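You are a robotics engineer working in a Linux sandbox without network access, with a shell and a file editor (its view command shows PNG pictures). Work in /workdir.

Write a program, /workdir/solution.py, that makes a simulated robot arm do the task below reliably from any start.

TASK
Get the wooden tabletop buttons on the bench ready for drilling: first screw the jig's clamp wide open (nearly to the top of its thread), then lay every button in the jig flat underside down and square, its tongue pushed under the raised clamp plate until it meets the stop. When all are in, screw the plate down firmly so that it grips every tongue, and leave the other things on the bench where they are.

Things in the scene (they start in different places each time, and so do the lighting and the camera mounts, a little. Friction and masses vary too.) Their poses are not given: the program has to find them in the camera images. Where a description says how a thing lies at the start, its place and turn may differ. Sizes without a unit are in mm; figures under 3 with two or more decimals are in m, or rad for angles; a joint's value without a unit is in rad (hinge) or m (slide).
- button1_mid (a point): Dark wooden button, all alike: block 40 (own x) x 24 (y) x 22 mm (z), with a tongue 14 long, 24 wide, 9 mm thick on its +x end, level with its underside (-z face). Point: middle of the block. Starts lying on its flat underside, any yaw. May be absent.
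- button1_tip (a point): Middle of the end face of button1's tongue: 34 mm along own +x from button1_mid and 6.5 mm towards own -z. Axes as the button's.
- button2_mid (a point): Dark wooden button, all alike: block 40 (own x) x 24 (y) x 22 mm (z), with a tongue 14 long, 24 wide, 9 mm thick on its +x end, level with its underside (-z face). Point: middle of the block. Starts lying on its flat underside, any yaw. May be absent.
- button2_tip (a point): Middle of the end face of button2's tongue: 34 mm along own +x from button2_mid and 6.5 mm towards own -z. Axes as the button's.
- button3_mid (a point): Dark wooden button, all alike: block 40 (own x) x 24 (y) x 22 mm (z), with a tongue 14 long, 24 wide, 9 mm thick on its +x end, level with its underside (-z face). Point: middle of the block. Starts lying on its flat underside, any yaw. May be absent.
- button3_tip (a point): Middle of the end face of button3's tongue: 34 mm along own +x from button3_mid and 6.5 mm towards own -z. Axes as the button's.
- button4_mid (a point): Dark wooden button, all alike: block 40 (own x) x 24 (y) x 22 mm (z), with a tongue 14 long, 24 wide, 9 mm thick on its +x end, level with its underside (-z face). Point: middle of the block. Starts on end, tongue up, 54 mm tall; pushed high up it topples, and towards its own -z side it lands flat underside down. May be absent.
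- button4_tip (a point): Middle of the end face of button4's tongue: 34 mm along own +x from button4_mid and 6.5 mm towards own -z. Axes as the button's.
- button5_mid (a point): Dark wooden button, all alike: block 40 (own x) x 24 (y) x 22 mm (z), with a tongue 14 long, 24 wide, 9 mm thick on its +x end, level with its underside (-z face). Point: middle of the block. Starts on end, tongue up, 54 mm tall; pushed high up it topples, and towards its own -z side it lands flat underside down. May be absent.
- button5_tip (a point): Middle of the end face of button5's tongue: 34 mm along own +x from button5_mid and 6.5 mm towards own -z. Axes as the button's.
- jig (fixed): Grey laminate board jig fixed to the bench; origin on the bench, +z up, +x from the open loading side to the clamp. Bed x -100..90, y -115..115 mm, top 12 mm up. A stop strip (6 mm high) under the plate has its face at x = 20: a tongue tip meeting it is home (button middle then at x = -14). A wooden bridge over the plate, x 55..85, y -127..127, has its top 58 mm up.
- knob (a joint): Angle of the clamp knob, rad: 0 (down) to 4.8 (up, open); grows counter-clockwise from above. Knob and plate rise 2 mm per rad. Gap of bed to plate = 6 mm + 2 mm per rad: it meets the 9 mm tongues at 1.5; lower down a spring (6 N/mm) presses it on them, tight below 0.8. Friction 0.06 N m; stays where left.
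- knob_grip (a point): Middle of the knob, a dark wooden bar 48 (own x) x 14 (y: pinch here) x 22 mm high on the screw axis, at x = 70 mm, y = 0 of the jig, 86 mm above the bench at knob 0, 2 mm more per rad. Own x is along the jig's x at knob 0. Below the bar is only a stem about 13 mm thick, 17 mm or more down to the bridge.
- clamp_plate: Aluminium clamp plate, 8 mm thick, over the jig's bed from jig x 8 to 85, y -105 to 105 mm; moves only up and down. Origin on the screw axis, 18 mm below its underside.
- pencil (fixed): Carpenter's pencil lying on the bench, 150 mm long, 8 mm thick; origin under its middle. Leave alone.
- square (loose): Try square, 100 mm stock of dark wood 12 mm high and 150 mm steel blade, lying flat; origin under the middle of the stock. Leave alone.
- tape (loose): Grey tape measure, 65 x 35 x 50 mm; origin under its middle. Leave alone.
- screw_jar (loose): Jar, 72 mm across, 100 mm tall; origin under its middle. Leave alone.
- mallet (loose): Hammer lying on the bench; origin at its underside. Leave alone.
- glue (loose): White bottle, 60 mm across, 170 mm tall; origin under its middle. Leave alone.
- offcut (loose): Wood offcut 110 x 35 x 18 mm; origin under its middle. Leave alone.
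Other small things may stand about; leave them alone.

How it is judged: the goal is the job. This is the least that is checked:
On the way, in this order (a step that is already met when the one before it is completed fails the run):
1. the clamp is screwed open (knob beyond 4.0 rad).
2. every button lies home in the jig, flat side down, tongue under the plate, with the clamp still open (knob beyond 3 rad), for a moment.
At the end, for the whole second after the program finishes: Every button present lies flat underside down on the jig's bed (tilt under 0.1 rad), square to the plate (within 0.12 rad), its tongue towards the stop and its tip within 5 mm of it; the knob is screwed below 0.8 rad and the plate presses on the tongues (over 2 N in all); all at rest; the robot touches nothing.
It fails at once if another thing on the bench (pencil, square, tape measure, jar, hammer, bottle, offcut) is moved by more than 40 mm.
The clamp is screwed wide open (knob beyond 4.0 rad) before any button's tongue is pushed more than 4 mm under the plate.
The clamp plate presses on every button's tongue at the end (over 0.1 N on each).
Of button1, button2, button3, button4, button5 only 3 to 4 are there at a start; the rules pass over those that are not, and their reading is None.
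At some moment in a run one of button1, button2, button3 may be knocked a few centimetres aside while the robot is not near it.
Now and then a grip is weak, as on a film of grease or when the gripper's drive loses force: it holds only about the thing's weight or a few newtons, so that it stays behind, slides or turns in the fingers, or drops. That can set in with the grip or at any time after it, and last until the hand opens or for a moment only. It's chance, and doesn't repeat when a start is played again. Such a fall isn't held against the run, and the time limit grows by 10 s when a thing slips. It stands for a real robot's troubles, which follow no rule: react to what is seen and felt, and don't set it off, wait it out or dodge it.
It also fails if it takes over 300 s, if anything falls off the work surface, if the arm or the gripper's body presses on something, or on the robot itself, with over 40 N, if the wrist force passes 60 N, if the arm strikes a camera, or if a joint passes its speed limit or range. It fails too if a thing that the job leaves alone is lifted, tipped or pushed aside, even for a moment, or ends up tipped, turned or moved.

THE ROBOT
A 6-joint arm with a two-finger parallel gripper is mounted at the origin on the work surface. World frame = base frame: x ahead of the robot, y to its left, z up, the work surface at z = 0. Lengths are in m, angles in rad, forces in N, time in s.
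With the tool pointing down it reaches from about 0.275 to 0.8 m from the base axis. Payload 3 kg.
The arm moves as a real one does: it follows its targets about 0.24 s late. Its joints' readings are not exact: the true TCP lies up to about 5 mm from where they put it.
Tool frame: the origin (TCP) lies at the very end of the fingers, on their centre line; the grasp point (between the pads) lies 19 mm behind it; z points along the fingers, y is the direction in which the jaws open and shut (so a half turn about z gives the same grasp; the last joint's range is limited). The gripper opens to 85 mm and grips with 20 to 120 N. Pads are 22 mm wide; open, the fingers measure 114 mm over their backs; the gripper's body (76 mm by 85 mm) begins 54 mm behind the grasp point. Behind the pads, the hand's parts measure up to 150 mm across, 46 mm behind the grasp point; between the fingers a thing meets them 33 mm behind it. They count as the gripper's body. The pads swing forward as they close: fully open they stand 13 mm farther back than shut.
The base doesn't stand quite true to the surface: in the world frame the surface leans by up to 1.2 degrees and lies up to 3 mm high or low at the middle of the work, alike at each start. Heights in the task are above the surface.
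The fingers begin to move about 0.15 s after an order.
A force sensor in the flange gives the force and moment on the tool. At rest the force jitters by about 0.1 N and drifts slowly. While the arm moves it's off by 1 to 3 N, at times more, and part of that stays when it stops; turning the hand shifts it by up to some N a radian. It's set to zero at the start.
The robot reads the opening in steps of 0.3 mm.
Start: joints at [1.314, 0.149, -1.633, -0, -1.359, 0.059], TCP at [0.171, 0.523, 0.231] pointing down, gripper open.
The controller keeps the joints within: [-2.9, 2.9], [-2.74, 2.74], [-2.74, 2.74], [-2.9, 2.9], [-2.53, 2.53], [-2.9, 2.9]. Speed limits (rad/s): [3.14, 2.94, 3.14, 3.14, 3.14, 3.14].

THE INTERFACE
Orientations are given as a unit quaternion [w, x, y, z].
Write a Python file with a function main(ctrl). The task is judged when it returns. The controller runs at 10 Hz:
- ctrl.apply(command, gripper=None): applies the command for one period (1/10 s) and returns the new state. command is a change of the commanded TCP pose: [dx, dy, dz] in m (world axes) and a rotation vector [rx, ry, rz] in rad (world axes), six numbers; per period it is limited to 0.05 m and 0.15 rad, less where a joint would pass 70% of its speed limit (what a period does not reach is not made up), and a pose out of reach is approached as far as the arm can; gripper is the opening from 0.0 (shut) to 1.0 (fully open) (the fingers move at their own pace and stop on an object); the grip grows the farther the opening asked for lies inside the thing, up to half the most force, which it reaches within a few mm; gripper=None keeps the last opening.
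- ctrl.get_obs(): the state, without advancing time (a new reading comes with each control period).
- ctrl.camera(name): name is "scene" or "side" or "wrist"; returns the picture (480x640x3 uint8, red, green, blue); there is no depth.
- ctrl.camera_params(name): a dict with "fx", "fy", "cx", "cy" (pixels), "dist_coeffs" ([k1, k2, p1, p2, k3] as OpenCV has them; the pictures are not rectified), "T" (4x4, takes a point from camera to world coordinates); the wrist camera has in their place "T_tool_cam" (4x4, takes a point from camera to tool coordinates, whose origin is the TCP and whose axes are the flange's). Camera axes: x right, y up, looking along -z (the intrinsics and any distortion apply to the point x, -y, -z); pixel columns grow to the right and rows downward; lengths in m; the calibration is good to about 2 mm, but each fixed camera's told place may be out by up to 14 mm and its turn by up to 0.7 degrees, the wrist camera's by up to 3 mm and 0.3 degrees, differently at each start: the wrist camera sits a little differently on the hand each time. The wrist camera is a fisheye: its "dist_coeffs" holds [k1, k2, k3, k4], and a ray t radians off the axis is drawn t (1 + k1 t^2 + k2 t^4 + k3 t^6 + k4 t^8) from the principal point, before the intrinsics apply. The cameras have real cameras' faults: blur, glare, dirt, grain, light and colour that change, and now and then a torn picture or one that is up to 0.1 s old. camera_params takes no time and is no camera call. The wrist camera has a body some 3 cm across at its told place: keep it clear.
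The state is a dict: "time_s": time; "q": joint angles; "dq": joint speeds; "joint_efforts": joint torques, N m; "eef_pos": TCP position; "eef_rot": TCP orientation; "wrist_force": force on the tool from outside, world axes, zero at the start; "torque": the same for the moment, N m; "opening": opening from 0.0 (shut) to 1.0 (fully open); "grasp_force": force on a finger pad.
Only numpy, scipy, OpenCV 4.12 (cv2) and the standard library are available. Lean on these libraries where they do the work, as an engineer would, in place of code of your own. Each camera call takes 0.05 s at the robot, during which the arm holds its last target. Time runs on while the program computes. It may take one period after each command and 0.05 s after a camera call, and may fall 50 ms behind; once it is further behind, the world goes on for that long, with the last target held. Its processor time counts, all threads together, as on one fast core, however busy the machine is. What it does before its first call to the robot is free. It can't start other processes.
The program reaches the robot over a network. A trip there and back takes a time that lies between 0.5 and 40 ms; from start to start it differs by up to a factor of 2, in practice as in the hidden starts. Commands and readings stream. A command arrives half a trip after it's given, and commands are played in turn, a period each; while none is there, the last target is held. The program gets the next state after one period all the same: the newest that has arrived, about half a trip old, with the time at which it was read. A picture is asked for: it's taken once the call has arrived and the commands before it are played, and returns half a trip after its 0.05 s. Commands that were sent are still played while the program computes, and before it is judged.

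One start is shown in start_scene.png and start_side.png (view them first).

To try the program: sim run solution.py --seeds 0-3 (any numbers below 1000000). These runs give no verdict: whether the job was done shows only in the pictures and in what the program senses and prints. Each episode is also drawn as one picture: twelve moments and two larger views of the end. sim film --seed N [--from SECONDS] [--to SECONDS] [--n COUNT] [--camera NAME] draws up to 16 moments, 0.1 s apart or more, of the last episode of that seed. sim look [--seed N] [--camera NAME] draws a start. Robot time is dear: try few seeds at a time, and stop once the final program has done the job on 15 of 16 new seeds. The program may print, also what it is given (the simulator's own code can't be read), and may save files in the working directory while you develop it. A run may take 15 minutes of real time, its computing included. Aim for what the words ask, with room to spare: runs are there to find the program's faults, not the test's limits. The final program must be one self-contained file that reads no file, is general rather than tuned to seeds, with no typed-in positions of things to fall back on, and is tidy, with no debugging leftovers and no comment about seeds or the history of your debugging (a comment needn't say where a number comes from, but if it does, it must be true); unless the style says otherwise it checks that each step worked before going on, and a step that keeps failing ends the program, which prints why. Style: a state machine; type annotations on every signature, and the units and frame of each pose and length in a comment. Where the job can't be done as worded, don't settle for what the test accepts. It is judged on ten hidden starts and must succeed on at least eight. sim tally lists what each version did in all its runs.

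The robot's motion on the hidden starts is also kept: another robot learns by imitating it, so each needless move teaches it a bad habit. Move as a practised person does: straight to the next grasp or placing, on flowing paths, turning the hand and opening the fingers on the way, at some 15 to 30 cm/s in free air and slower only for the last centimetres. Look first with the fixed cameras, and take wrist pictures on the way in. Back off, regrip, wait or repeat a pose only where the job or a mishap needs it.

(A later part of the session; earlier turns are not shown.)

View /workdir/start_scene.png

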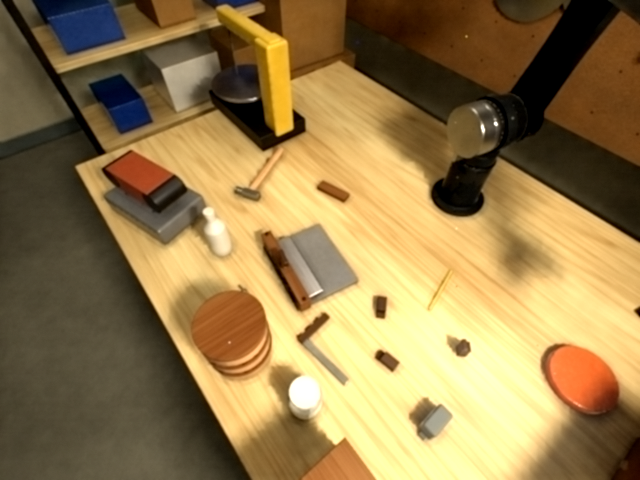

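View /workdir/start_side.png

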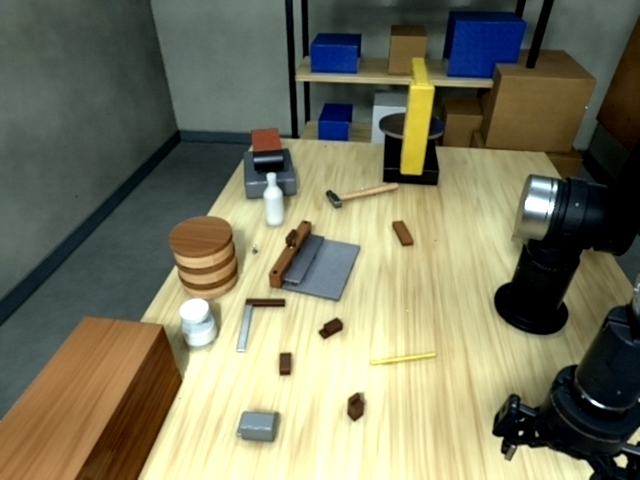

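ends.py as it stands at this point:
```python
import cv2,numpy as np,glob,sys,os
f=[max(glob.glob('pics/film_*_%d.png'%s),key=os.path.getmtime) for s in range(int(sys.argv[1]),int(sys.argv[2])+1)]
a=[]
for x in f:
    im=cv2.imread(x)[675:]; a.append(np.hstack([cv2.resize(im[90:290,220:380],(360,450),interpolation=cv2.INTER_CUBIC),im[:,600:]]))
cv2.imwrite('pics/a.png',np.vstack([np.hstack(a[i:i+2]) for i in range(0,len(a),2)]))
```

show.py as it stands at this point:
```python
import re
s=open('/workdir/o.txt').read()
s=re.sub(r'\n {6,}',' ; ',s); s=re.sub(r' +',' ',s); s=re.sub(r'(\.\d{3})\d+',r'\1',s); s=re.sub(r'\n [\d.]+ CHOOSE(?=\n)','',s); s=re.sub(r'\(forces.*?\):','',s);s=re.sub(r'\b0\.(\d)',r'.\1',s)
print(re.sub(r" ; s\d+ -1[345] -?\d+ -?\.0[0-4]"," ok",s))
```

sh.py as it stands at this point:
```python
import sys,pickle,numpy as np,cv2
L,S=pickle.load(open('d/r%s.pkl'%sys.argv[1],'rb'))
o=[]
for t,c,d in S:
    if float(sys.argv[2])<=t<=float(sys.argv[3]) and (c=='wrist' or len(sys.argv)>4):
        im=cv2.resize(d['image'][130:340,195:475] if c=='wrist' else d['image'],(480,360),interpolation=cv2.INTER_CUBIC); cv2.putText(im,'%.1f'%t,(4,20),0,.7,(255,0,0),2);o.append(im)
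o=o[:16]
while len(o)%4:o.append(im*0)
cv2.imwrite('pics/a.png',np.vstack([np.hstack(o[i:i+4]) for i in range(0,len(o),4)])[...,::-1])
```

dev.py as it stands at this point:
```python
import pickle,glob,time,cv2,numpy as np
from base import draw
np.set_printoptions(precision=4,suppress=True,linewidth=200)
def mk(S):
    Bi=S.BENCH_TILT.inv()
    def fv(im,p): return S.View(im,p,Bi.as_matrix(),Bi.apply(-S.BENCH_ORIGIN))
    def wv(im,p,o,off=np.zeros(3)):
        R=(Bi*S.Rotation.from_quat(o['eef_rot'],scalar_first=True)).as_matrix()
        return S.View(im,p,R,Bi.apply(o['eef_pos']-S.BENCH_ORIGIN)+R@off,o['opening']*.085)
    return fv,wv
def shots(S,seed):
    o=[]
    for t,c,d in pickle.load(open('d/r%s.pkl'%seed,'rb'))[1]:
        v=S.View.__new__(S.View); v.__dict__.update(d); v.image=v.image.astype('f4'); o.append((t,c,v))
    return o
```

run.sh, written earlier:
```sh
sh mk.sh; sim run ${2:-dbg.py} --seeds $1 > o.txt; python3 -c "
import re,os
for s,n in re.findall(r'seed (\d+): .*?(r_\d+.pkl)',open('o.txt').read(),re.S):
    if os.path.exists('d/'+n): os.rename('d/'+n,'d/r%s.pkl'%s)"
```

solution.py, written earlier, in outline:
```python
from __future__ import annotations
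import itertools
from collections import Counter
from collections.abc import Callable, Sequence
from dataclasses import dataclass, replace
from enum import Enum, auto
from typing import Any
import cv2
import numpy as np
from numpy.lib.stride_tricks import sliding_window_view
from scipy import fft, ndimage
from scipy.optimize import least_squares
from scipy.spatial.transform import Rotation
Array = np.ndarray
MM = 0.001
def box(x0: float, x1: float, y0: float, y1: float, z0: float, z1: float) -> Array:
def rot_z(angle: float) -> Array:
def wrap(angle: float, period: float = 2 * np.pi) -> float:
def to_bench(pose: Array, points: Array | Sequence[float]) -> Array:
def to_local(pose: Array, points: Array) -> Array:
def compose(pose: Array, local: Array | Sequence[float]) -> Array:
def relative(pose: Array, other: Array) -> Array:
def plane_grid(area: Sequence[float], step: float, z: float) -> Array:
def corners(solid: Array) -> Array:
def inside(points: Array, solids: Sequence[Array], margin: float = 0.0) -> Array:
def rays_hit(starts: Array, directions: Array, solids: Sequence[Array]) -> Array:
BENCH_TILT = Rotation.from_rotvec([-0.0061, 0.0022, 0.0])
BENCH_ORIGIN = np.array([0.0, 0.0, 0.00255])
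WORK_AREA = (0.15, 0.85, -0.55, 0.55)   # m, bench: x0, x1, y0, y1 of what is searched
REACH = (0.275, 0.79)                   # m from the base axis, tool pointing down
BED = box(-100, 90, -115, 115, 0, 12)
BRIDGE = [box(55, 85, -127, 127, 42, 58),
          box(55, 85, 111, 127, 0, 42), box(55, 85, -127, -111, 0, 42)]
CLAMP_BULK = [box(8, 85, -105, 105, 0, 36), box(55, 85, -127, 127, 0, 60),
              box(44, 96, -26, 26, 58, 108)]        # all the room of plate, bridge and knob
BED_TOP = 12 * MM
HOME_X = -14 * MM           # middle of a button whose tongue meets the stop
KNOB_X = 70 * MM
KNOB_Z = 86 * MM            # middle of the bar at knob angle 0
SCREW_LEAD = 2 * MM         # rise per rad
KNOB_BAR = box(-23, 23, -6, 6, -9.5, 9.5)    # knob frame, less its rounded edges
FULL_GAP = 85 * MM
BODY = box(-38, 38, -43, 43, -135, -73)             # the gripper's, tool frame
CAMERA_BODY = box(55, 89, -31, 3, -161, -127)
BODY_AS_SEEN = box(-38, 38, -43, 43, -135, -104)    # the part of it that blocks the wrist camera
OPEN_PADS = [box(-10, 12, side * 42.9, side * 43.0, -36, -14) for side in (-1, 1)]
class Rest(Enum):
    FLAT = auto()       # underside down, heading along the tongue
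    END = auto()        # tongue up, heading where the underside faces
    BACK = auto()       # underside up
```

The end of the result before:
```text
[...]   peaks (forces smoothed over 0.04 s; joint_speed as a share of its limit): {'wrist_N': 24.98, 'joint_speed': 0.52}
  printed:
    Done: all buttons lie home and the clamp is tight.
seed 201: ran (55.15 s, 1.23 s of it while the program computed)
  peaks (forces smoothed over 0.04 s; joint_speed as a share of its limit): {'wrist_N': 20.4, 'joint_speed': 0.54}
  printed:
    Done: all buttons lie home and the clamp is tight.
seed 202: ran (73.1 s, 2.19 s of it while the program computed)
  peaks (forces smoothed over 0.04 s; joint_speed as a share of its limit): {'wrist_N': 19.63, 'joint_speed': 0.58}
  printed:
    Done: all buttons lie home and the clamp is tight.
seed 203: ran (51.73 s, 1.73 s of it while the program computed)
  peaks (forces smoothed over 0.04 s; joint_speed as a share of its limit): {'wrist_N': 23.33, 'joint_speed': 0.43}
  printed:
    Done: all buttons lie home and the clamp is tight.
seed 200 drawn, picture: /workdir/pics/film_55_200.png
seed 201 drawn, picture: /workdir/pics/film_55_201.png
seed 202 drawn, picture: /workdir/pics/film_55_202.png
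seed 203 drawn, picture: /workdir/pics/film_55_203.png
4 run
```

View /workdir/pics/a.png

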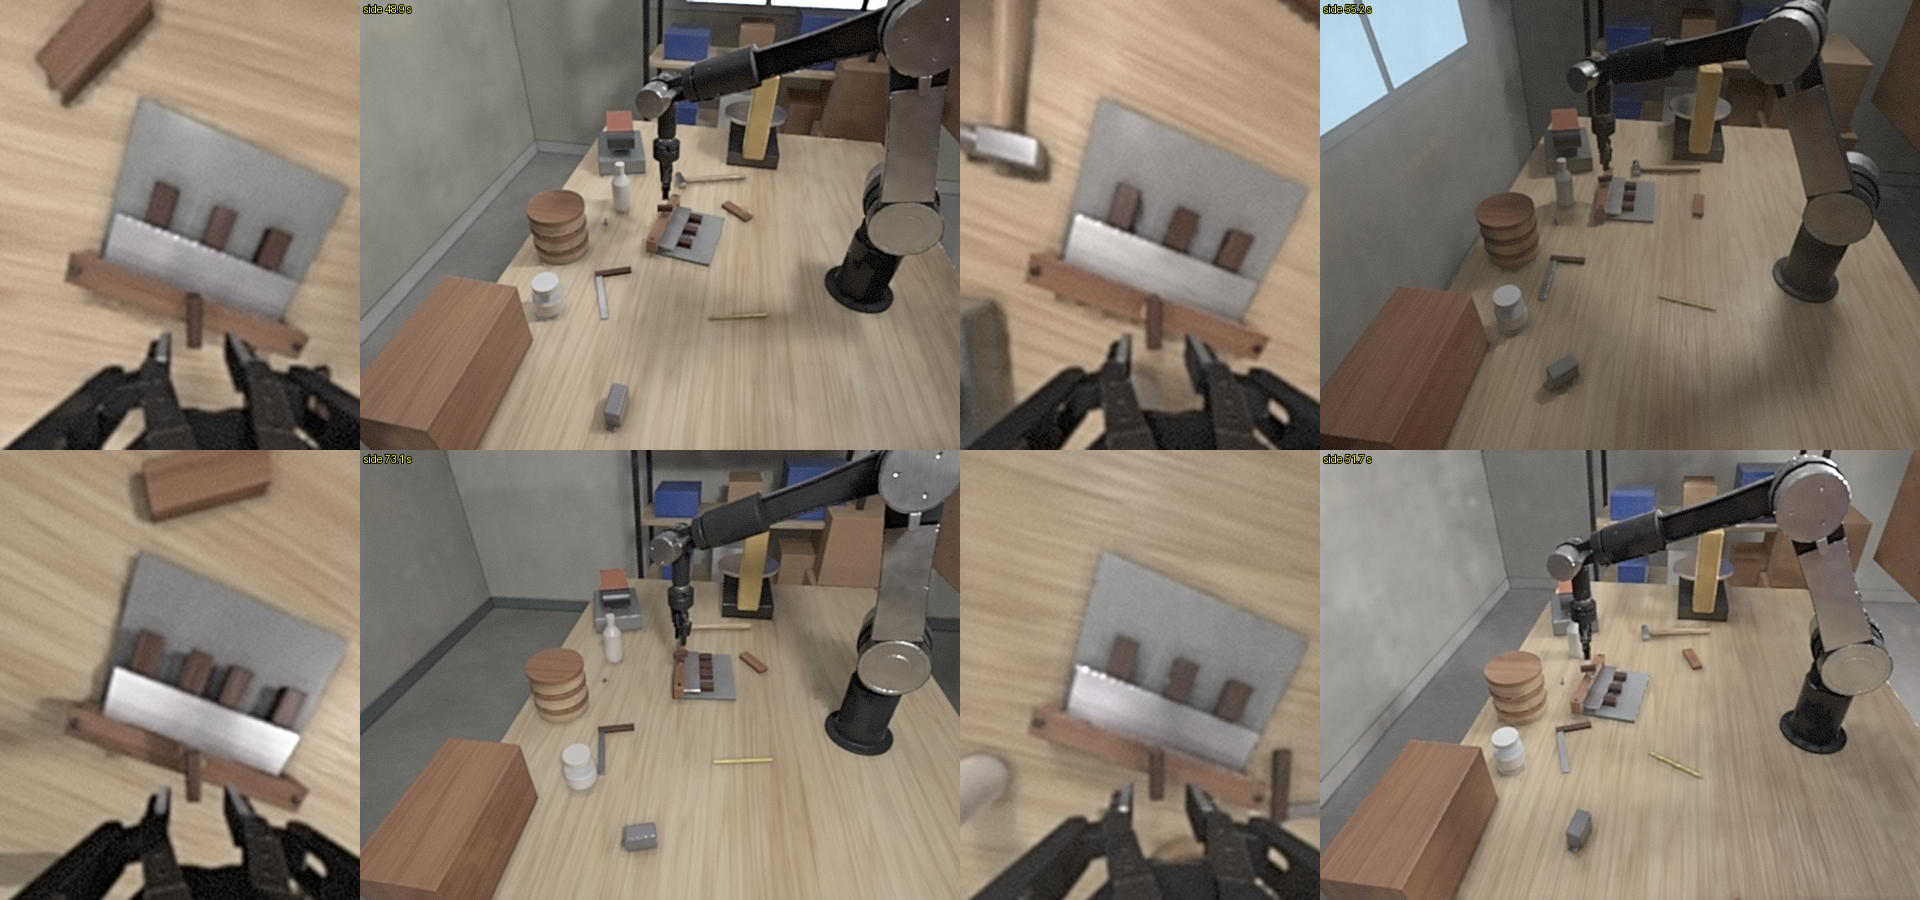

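```bash
cd /workdir && sim run solution.py --seeds 204-207; python3 ends.py 204 207
```

View /workdir/pics/a.png

```text
seed 204: ran (59.51 s, 2.31 s of it while the program computed)
  peaks (forces smoothed over 0.04 s; joint_speed as a share of its limit): {'wrist_N': 23.76, 'joint_speed': 0.43}
  printed:
    LOAD: the grip slipped
    A loaded button is not seen to lie home.
    Done: all buttons lie home and the clamp is tight.
seed 205: ran (85.58 s, 20.45 s of it while the program computed)
  peaks (forces smoothed over 0.04 s; joint_speed as a share of its limit): {'wrist_N': 22.72, 'joint_speed': 0.51}
  printed:
    A loaded button is not seen to lie home.
    Stopped: step SEARCH keeps failing.
seed 206: ran (50.64 s, 1.82 s of it while the program computed)
  peaks (forces smoothed over 0.04 s; joint_speed as a share of its limit): {'wrist_N': 21.38, 'joint_speed': 0.45}
  printed:
    Done: all buttons lie home and the clamp is tight.
seed 207: ran (50.88 s, 1.52 s of it while the program computed)
  peaks (forces smoothed over 0.04 s; joint_speed as a share of its limit): {'wrist_N': 28.3, 'joint_speed': 0.43}
  printed:
    Done: all buttons lie home and the clamp is tight.
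seed 204 drawn, picture: /workdir/pics/film_59_204.png
seed 205 drawn, picture: /workdir/pics/film_59_205.png
seed 206 drawn, picture: /workdir/pics/film_59_206.png
seed 207 drawn, picture: /workdir/pics/film_59_207.png
4 run
```

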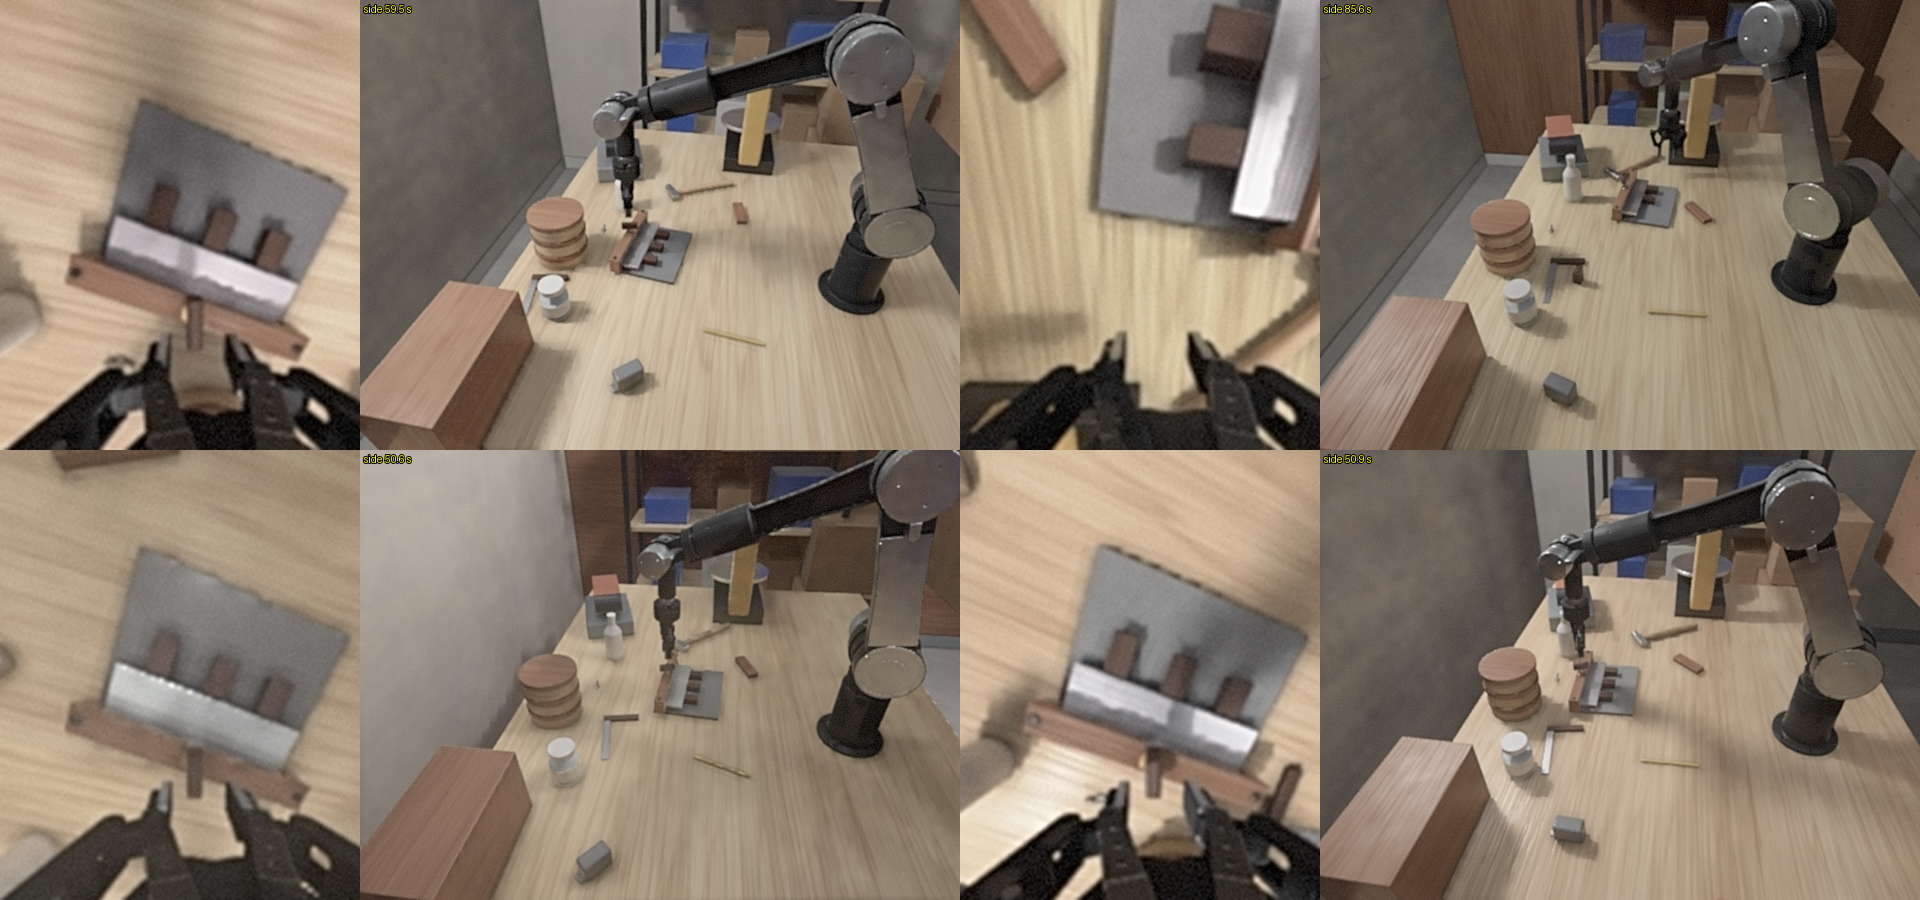

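```bash
cd /workdir && sh run.sh 205; python3 show.py; python3 sh.py 205 18 70
```

View /workdir/pics/a.png

View /workdir/pics/film_59_205.png

```text
seed 205: ran (106.35 s, 13.74 s of it while the program computed)
 peaks  {'wrist_N': 23.78, 'joint_speed': .51}
 printed:
 r_875575.pkl
 .0 SURVEY ; | [ .453 -.308 -0. -.128] | 1.203 | [-.001 .002 .001] | FLAT 477 407 -2.72 q0.86 | FLAT 483 170 -2.83 q0.85 | END 616 82 -1.47 q0.70 | FLAT 291 -286 -.94 q0.65 | END 565 399 -3.04 q0.64 ; jig [ .454 -.320 .000 -.144] .69 ; knob 1.57 .97 .75
 4.8 OPEN_CLAMP ; grip 13.7 10 ; knob 4.54 4.53 .76
 11.2 SEARCH ; | FLAT 479 395 -2.72 q0.86 | FLAT 484 158 -2.83 q0.85 | FLAT 445 -372 1.47 q0.55 | RIGHT 371 -333 -1.47 q0.54
 12.5 SEARCH ; | FLAT 484 158 -2.83 q0.85 | FLAT 482 393 -2.72 q0.84 | FLAT 505 349 -2.93 q0.80 | LEFT 529 -208 2.93 q0.66
 16.2 INSPECT ; support .71 FLAT 484 158 -2.83 q0.85 -> FLAT 490 167 -2.82 q0.69 ; cost .0
 19.6 LOAD ; grip 23.4 22 ; inhand [-0. .000 -0. -.009] .72 ; felt -13.7
 27.8 CHECK ok
 27.9 INSPECT ; support .7 FLAT 505 349 -2.93 q0.80 -> FLAT 506 367 -2.87 q0.66 ; cost 12.291
 31.8 STAGE ; grip 39.3 18 ; s339 -14 -63 -.05
 40.2 INSPECT ok ; s977 -65 2 -.02 ; FLAT 391 -312 -.14 q0.66 -> FLAT 391 -309 -.16 q0.00 ; cost .0
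 42.3 NUDGE ; felt [-.044 .002 .020 -.000]
 47.2 CHECK ok ok
 47.3 INSPECT ; surprise None ; surprise None ; FLAT 482 393 -2.72 q0.84 -> None
 52.4 SEARCH ; | END 275 439 -1.15 q0.60 | FLAT 629 -57 -2.41 q0.58 | RIGHT 473 386 -2.09 q0.53 | FLAT 355 -600 -3.14 q0.49
 52.9 SEARCH ; | FLAT 461 -254 -1.68 q0.68 | LEFT 529 -208 2.93 q0.65 | FLAT 237 -522 -2.20 q0.63 | FLAT 693 3 -3.04 q0.60 ok ok
 59.3 SEARCH ; | FLAT 461 -246 -1.68 q0.71 | LEFT 530 -208 2.93 q0.66 | FLAT 375 -557 -1.57 q0.63 | FLAT 250 -428 -2.30 q0.62 ok ok ok ok
 62.1 SEARCH ; | END 616 61 2.83 q0.78 | FLAT 388 -474 1.57 q0.76 | FLAT 463 -241 -1.68 q0.68 | RIGHT 247 -445 .94 q0.61 ; s598 -15 -62 -.05 ok
 65.5 INSPECT ; surprise None ; surprise None ; FLAT 388 -474 1.57 q0.76 -> None
 69.3 SEARCH ; | LEFT 530 -208 2.93 q0.65 | FLAT 297 -302 2.20 q0.64 | BACK 484 -442 -.10 q0.61 | FLAT 230 -536 -3.14 q0.51
 70.0 SEARCH ; | END 615 60 2.83 q0.79 | LEFT 532 -208 2.93 q0.65 | FLAT 237 -528 -2.20 q0.60 | FLAT 678 1 .10 q0.59 ok ok
 74.4 INSPECT ; support .63 END 615 60 2.83 q0.79 -> END 617 66 2.86 q0.58 ; cost 26.390
 77.6 STAGE ; grip 21.3 24
 88.1 INSPECT ; support .64 END 385 -248 -.14 q0.58 -> END 384 -247 -.16 q0.74 ; cost .0
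 90.1 TOPPLE
 91.2 INSPECT ; s473 -15 -62 -.07 ok ; s1049 -49 63 -.00 ; FLAT 415 -252 -.16 q0.74 -> FLAT 415 -251 -.15 q0.00 ; cost .0
 92.0 NUDGE ; felt [-.044 .063 .020 .000]
 96.6 CHECK ; s613 -15 -62 -.05 ok ok
 96.6 CHOOSE ; | FLAT 190 -531 1.68 q0.57 | END 406 -362 .63 q0.57 | END 350 -315 -.31 q0.52 | END 391 -486 1.47 q0.49
 97.8 CLOSE_CLAMP ; grip 13.7 11 ; knob .37 .35 .72 ok ok ok
 Done: all buttons lie home and the clamp is tight.
seed 205 drawn, picture: /workdir/pics/film_60_205.png
1 run
```

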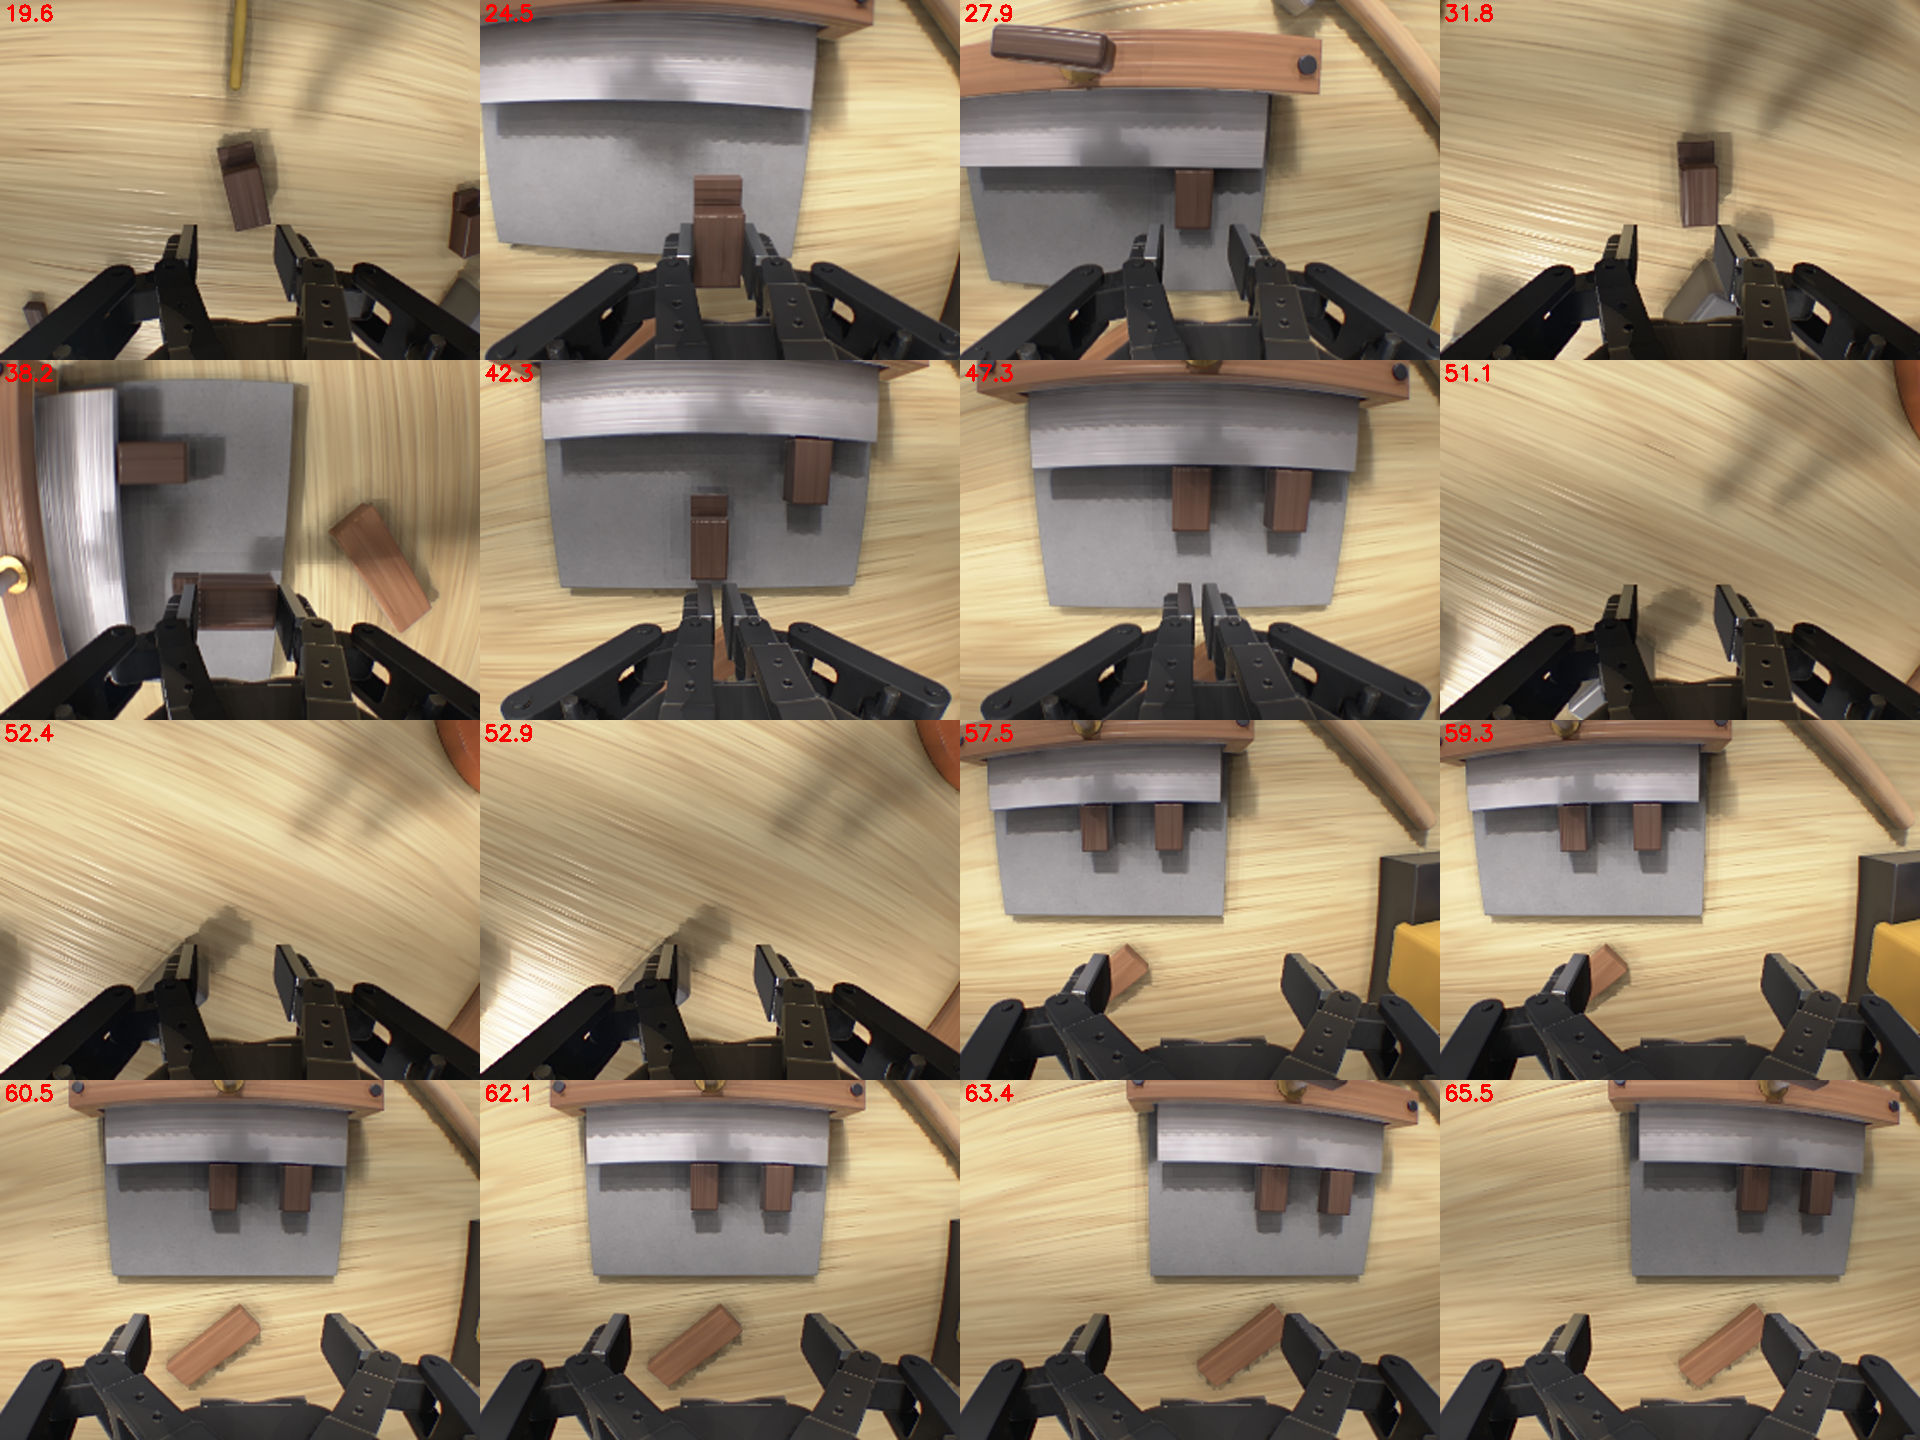

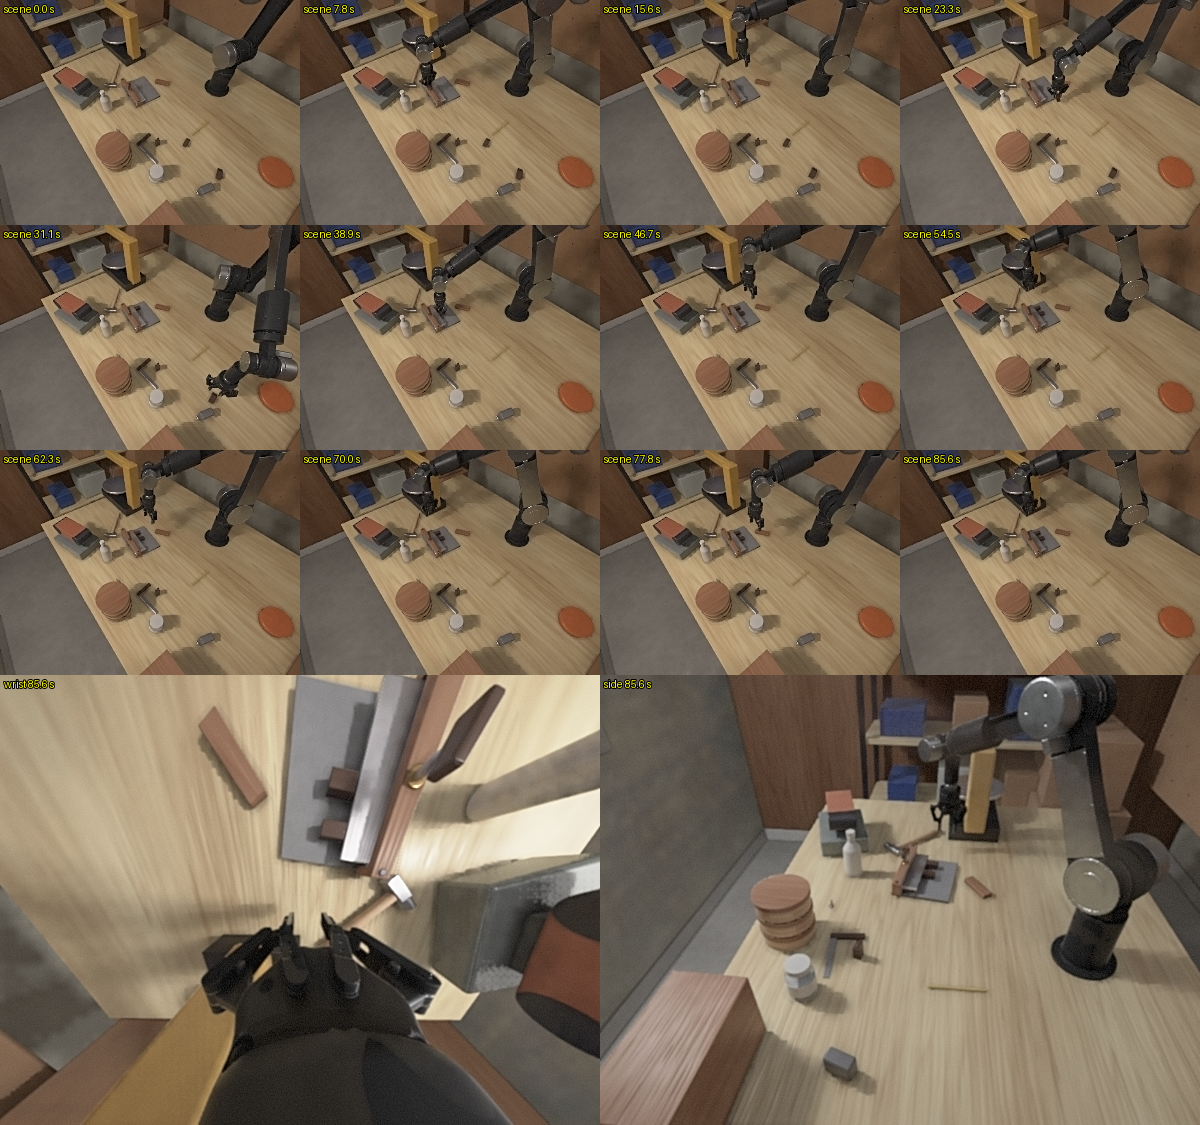

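```bash
cd /workdir && cp d/r205.pkl d/r205a.pkl && cat > sv_tail.py <<'E'
def _main(ctrl):
    J=Job(ctrl); arm=J.arm; arm.calibrate_camera()
    views=[arm.look(n) for n in ("scene","side","wrist")]
    poses,s=find_jig(views[:2]); J.jig=np.mean(poses,0)
    knob,_=read_knob(views[:2],J.jig,J.knob); print(J.jig,s,knob)
    arm.gap_order=KNOB_GAP; arm.plan(J.knob_lookout(knob,KNOB_OPEN),TRAVEL_SPEED)
    for i in range(22):
        arm.step()
        if i in (13,21): arm.look('wrist')
E
cat dbg.py sv_tail.py > sv.py; sh run.sh 205,300-329 sv.py; grep '\[' o.txt | grep -v peaks
```

```text
    [ 0.4534 -0.3089 -0.     -0.1283] 0.5497132539749146 1.3962634015954636
    [ 0.5787 -0.288  -0.     -0.1132] 0.6486684381961823 1.5526186850617523
    [ 0.4698 -0.0872 -0.      0.1815] 0.6278613209724426 1.3562634015954635
    [ 0.4794 -0.2115 -0.      0.0231] 0.6429344415664673 0.8908422677303091
    [ 0.4945 -0.1363  0.     -0.1009] 0.6699583828449249 1.319908118129175
    [ 0.5632 -0.2852  0.      0.0538] 0.6603619158267975 1.279908118129175
    [ 0.6142 -0.2308  0.      0.0268] 0.5517430901527405 1.4362634015954636
    [ 0.4074 -0.3058 -0.      0.1559] 0.6417502164840698 0.8544869842640205
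    [ 0.572  -0.1864 -0.      0.1777] 0.5421177744865417 1.0071975511965976
    [ 0.5568 -0.0787 -0.     -0.0048] 0.6553529798984528 1.8616845354606182
    [ 0.5625 -0.2192 -0.      0.0532] 0.6625004410743713 1.1235528346628862
    [ 0.6117 -0.1624  0.      0.0816] 0.6550242602825165 1.4362634015954636
    [ 0.5883 -0.082  -0.     -0.1483] 0.7216965556144714 1.5126186850617522
    [ 0.4759 -0.152   0.     -0.2154] 0.6230329871177673 1.5526186850617523
    [ 0.5365 -0.0933 -0.     -0.0434] 0.629048228263855 0.6981317007977318
    [ 0.4649 -0.1251 -0.     -0.1337] 0.6031144857406616 0.5817764173314431
    [ 0.5771 -0.1434  0.      0.0972] 0.6117985546588898 1.010842267730309
    [ 0.5537 -0.1701  0.      0.01  ] 0.6883716881275177 1.1235528346628862
    [ 0.6023 -0.1022  0.      0.135 ] 0.6059846580028534 0.9308422677303091
    [ 0.5518 -0.1035 -0.     -0.164 ] 0.659619927406311 1.239908118129175
    [ 0.5391 -0.1497  0.     -0.0949] 0.5921714603900909 1.4726186850617522
    [ 0.4891 -0.1881 -0.      0.0635] 0.6553974449634552 1.319908118129175
    [ 0.4125 -0.2405 -0.      0.0932] 0.638214647769928 1.1635528346628863
    [ 0.5137 -0.2677  0.     -0.1072] 0.6663821041584015 0.8944869842640204
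    [ 0.4944 -0.1771 -0.      0.1109] 0.5451851338148117 1.0871975511965977
    [ 0.4499 -0.2067 -0.     -0.0625] 0.690297394990921 1.5126186850617522
    [ 0.4838 -0.2383 -0.      0.0389] 0.5706765353679657 1.0871975511965977
    [ 0.57   -0.2007  0.     -0.1583] 0.5784339755773544 0.8144869842640204
    [ 0.5319 -0.3039 -0.     -0.1506] 0.5845796465873718 1.3562634015954635
    [ 0.4901 -0.2155 -0.      0.0639] 0.5181248188018799 1.0471975511965976
    [ 0.5993 -0.1648 -0.      0.208 ] 0.643090009689331 1.6289739685280409
```

```bash
cd /workdir && cat > t16.py <<'E'
from dev import *
import solution as S
from solution import *
from multiprocessing import Pool
_id=S.identify; _s=S.sight
def sg(view,spot,*a):
    r=_s(view,spot,*a); r.v=view.name; return r
def idn(s,*a):
    b=_id(s,*a); b.per={x.v:x.quality() for x in s}; return b
S.sight=sg; S.identify=idn
def one(seed):
    V=[v for t,c,v in shots(S,seed)]
    for v,n in zip(V,'ABWXY'): v.name=n
    views=V[:3]; poses,_=find_jig(views[:2]); jig=np.mean(poses,0)
    for v,p in zip(views,poses): v.eye+=(jig-p)[:3]
    F=find_buttons(views,jig,[],np.zeros((0,3)),UPRIGHT,7,lambda:None)
    tiles=[]
    for b in F:
        if .66<b.quality<.82:
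            row=[]
            for v in views:
                p=v.project(b.pose[None,:3]+[0,0,.015])[0]; row.append(cv2.resize(cv2.getRectSubPix(v.image.astype('u1'),(50,50),tuple(p)),(105,105),interpolation=cv2.INTER_CUBIC))
            im=np.hstack(row); cv2.putText(im,'%s %.2f '%(seed,b.quality)+' '.join('%s%.0f'%(k,100*q) for k,q in sorted(b.per.items())),(2,14),0,.5,(0,0,255),2); tiles.append((b.quality,im))
    return seed,[round(b.quality,2) for b in F[:6]],tiles
R=Pool(4).map(one,[205,*range(300,330),*range(100,108)])
T=[]
for s,q,t in R: print(s,q); T+=t
T=[t[1] for t in sorted(T,key=lambda t:-t[0])]
while len(T)%5:T.append(T[0]*0)
cv2.imwrite('pics/a.png',np.vstack([np.hstack(T[i:i+5]) for i in range(0,len(T),5)])[...,::-1])
E
OMP_NUM_THREADS=1 python3 t16.py
```

View /workdir/pics/a.png

```text
205 [0.86, 0.85, 0.7, 0.65, 0.64, 0.6]
300 [0.89, 0.89, 0.88, 0.84, 0.67, 0.64]
301 [0.89, 0.84, 0.83, 0.81, 0.68, 0.65]
302 [0.88, 0.86, 0.79, 0.75, 0.64, 0.61]
303 [0.91, 0.89, 0.88, 0.88, 0.7, 0.69]
304 [0.9, 0.89, 0.88, 0.87, 0.62, 0.59]
305 [0.86, 0.86, 0.85, 0.84, 0.69, 0.68]
306 [0.91, 0.87, 0.86, 0.86, 0.68, 0.64]
307 [0.86, 0.85, 0.82, 0.82, 0.69, 0.68]
308 [0.91, 0.9, 0.9, 0.88, 0.73, 0.7]
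309 [0.91, 0.91, 0.9, 0.9, 0.63, 0.62]
310 [0.89, 0.87, 0.86, 0.67, 0.65, 0.61]
311 [0.87, 0.84, 0.84, 0.69, 0.64, 0.64]
312 [0.9, 0.89, 0.87, 0.83, 0.61, 0.6]
313 [0.86, 0.84, 0.83, 0.83, 0.62, 0.58]
314 [0.89, 0.89, 0.77, 0.7, 0.69, 0.67]
315 [0.87, 0.83, 0.81, 0.76, 0.69, 0.69]
316 [0.92, 0.89, 0.87, 0.86, 0.63, 0.59]
317 [0.91, 0.89, 0.89, 0.88, 0.64, 0.62]
318 [0.91, 0.9, 0.88, 0.87, 0.68, 0.65]
319 [0.84, 0.84, 0.81, 0.81, 0.65, 0.54]
320 [0.87, 0.86, 0.79, 0.59, 0.59, 0.58]
321 [0.88, 0.87, 0.85, 0.63, 0.63, 0.61]
322 [0.89, 0.88, 0.87, 0.69, 0.63, 0.62]
323 [0.81, 0.79, 0.78, 0.67, 0.66, 0.65]
324 [0.84, 0.84, 0.84, 0.8, 0.69, 0.62]
325 [0.84, 0.82, 0.79, 0.78, 0.72, 0.66]
326 [0.89, 0.89, 0.85, 0.79, 0.69, 0.67]
327 [0.92, 0.89, 0.88, 0.85, 0.68, 0.66]
328 [0.83, 0.82, 0.78, 0.68, 0.59, 0.58]
329 [0.88, 0.88, 0.88, 0.86, 0.77, 0.67]
100 [0.88, 0.87, 0.86, 0.63, 0.62, 0.58]
101 [0.87, 0.86, 0.85, 0.85, 0.63, 0.63]
102 [0.86, 0.83, 0.8, 0.72, 0.64, 0.61]
103 [0.89, 0.89, 0.88, 0.88, 0.65, 0.62]
104 [0.86, 0.84, 0.81, 0.78, 0.7, 0.68]
105 [0.91, 0.9, 0.87, 0.85, 0.62, 0.6]
106 [0.9, 0.89, 0.88, 0.7, 0.68, 0.62]
107 [0.93, 0.91, 0.9, 0.69, 0.69, 0.64]
```

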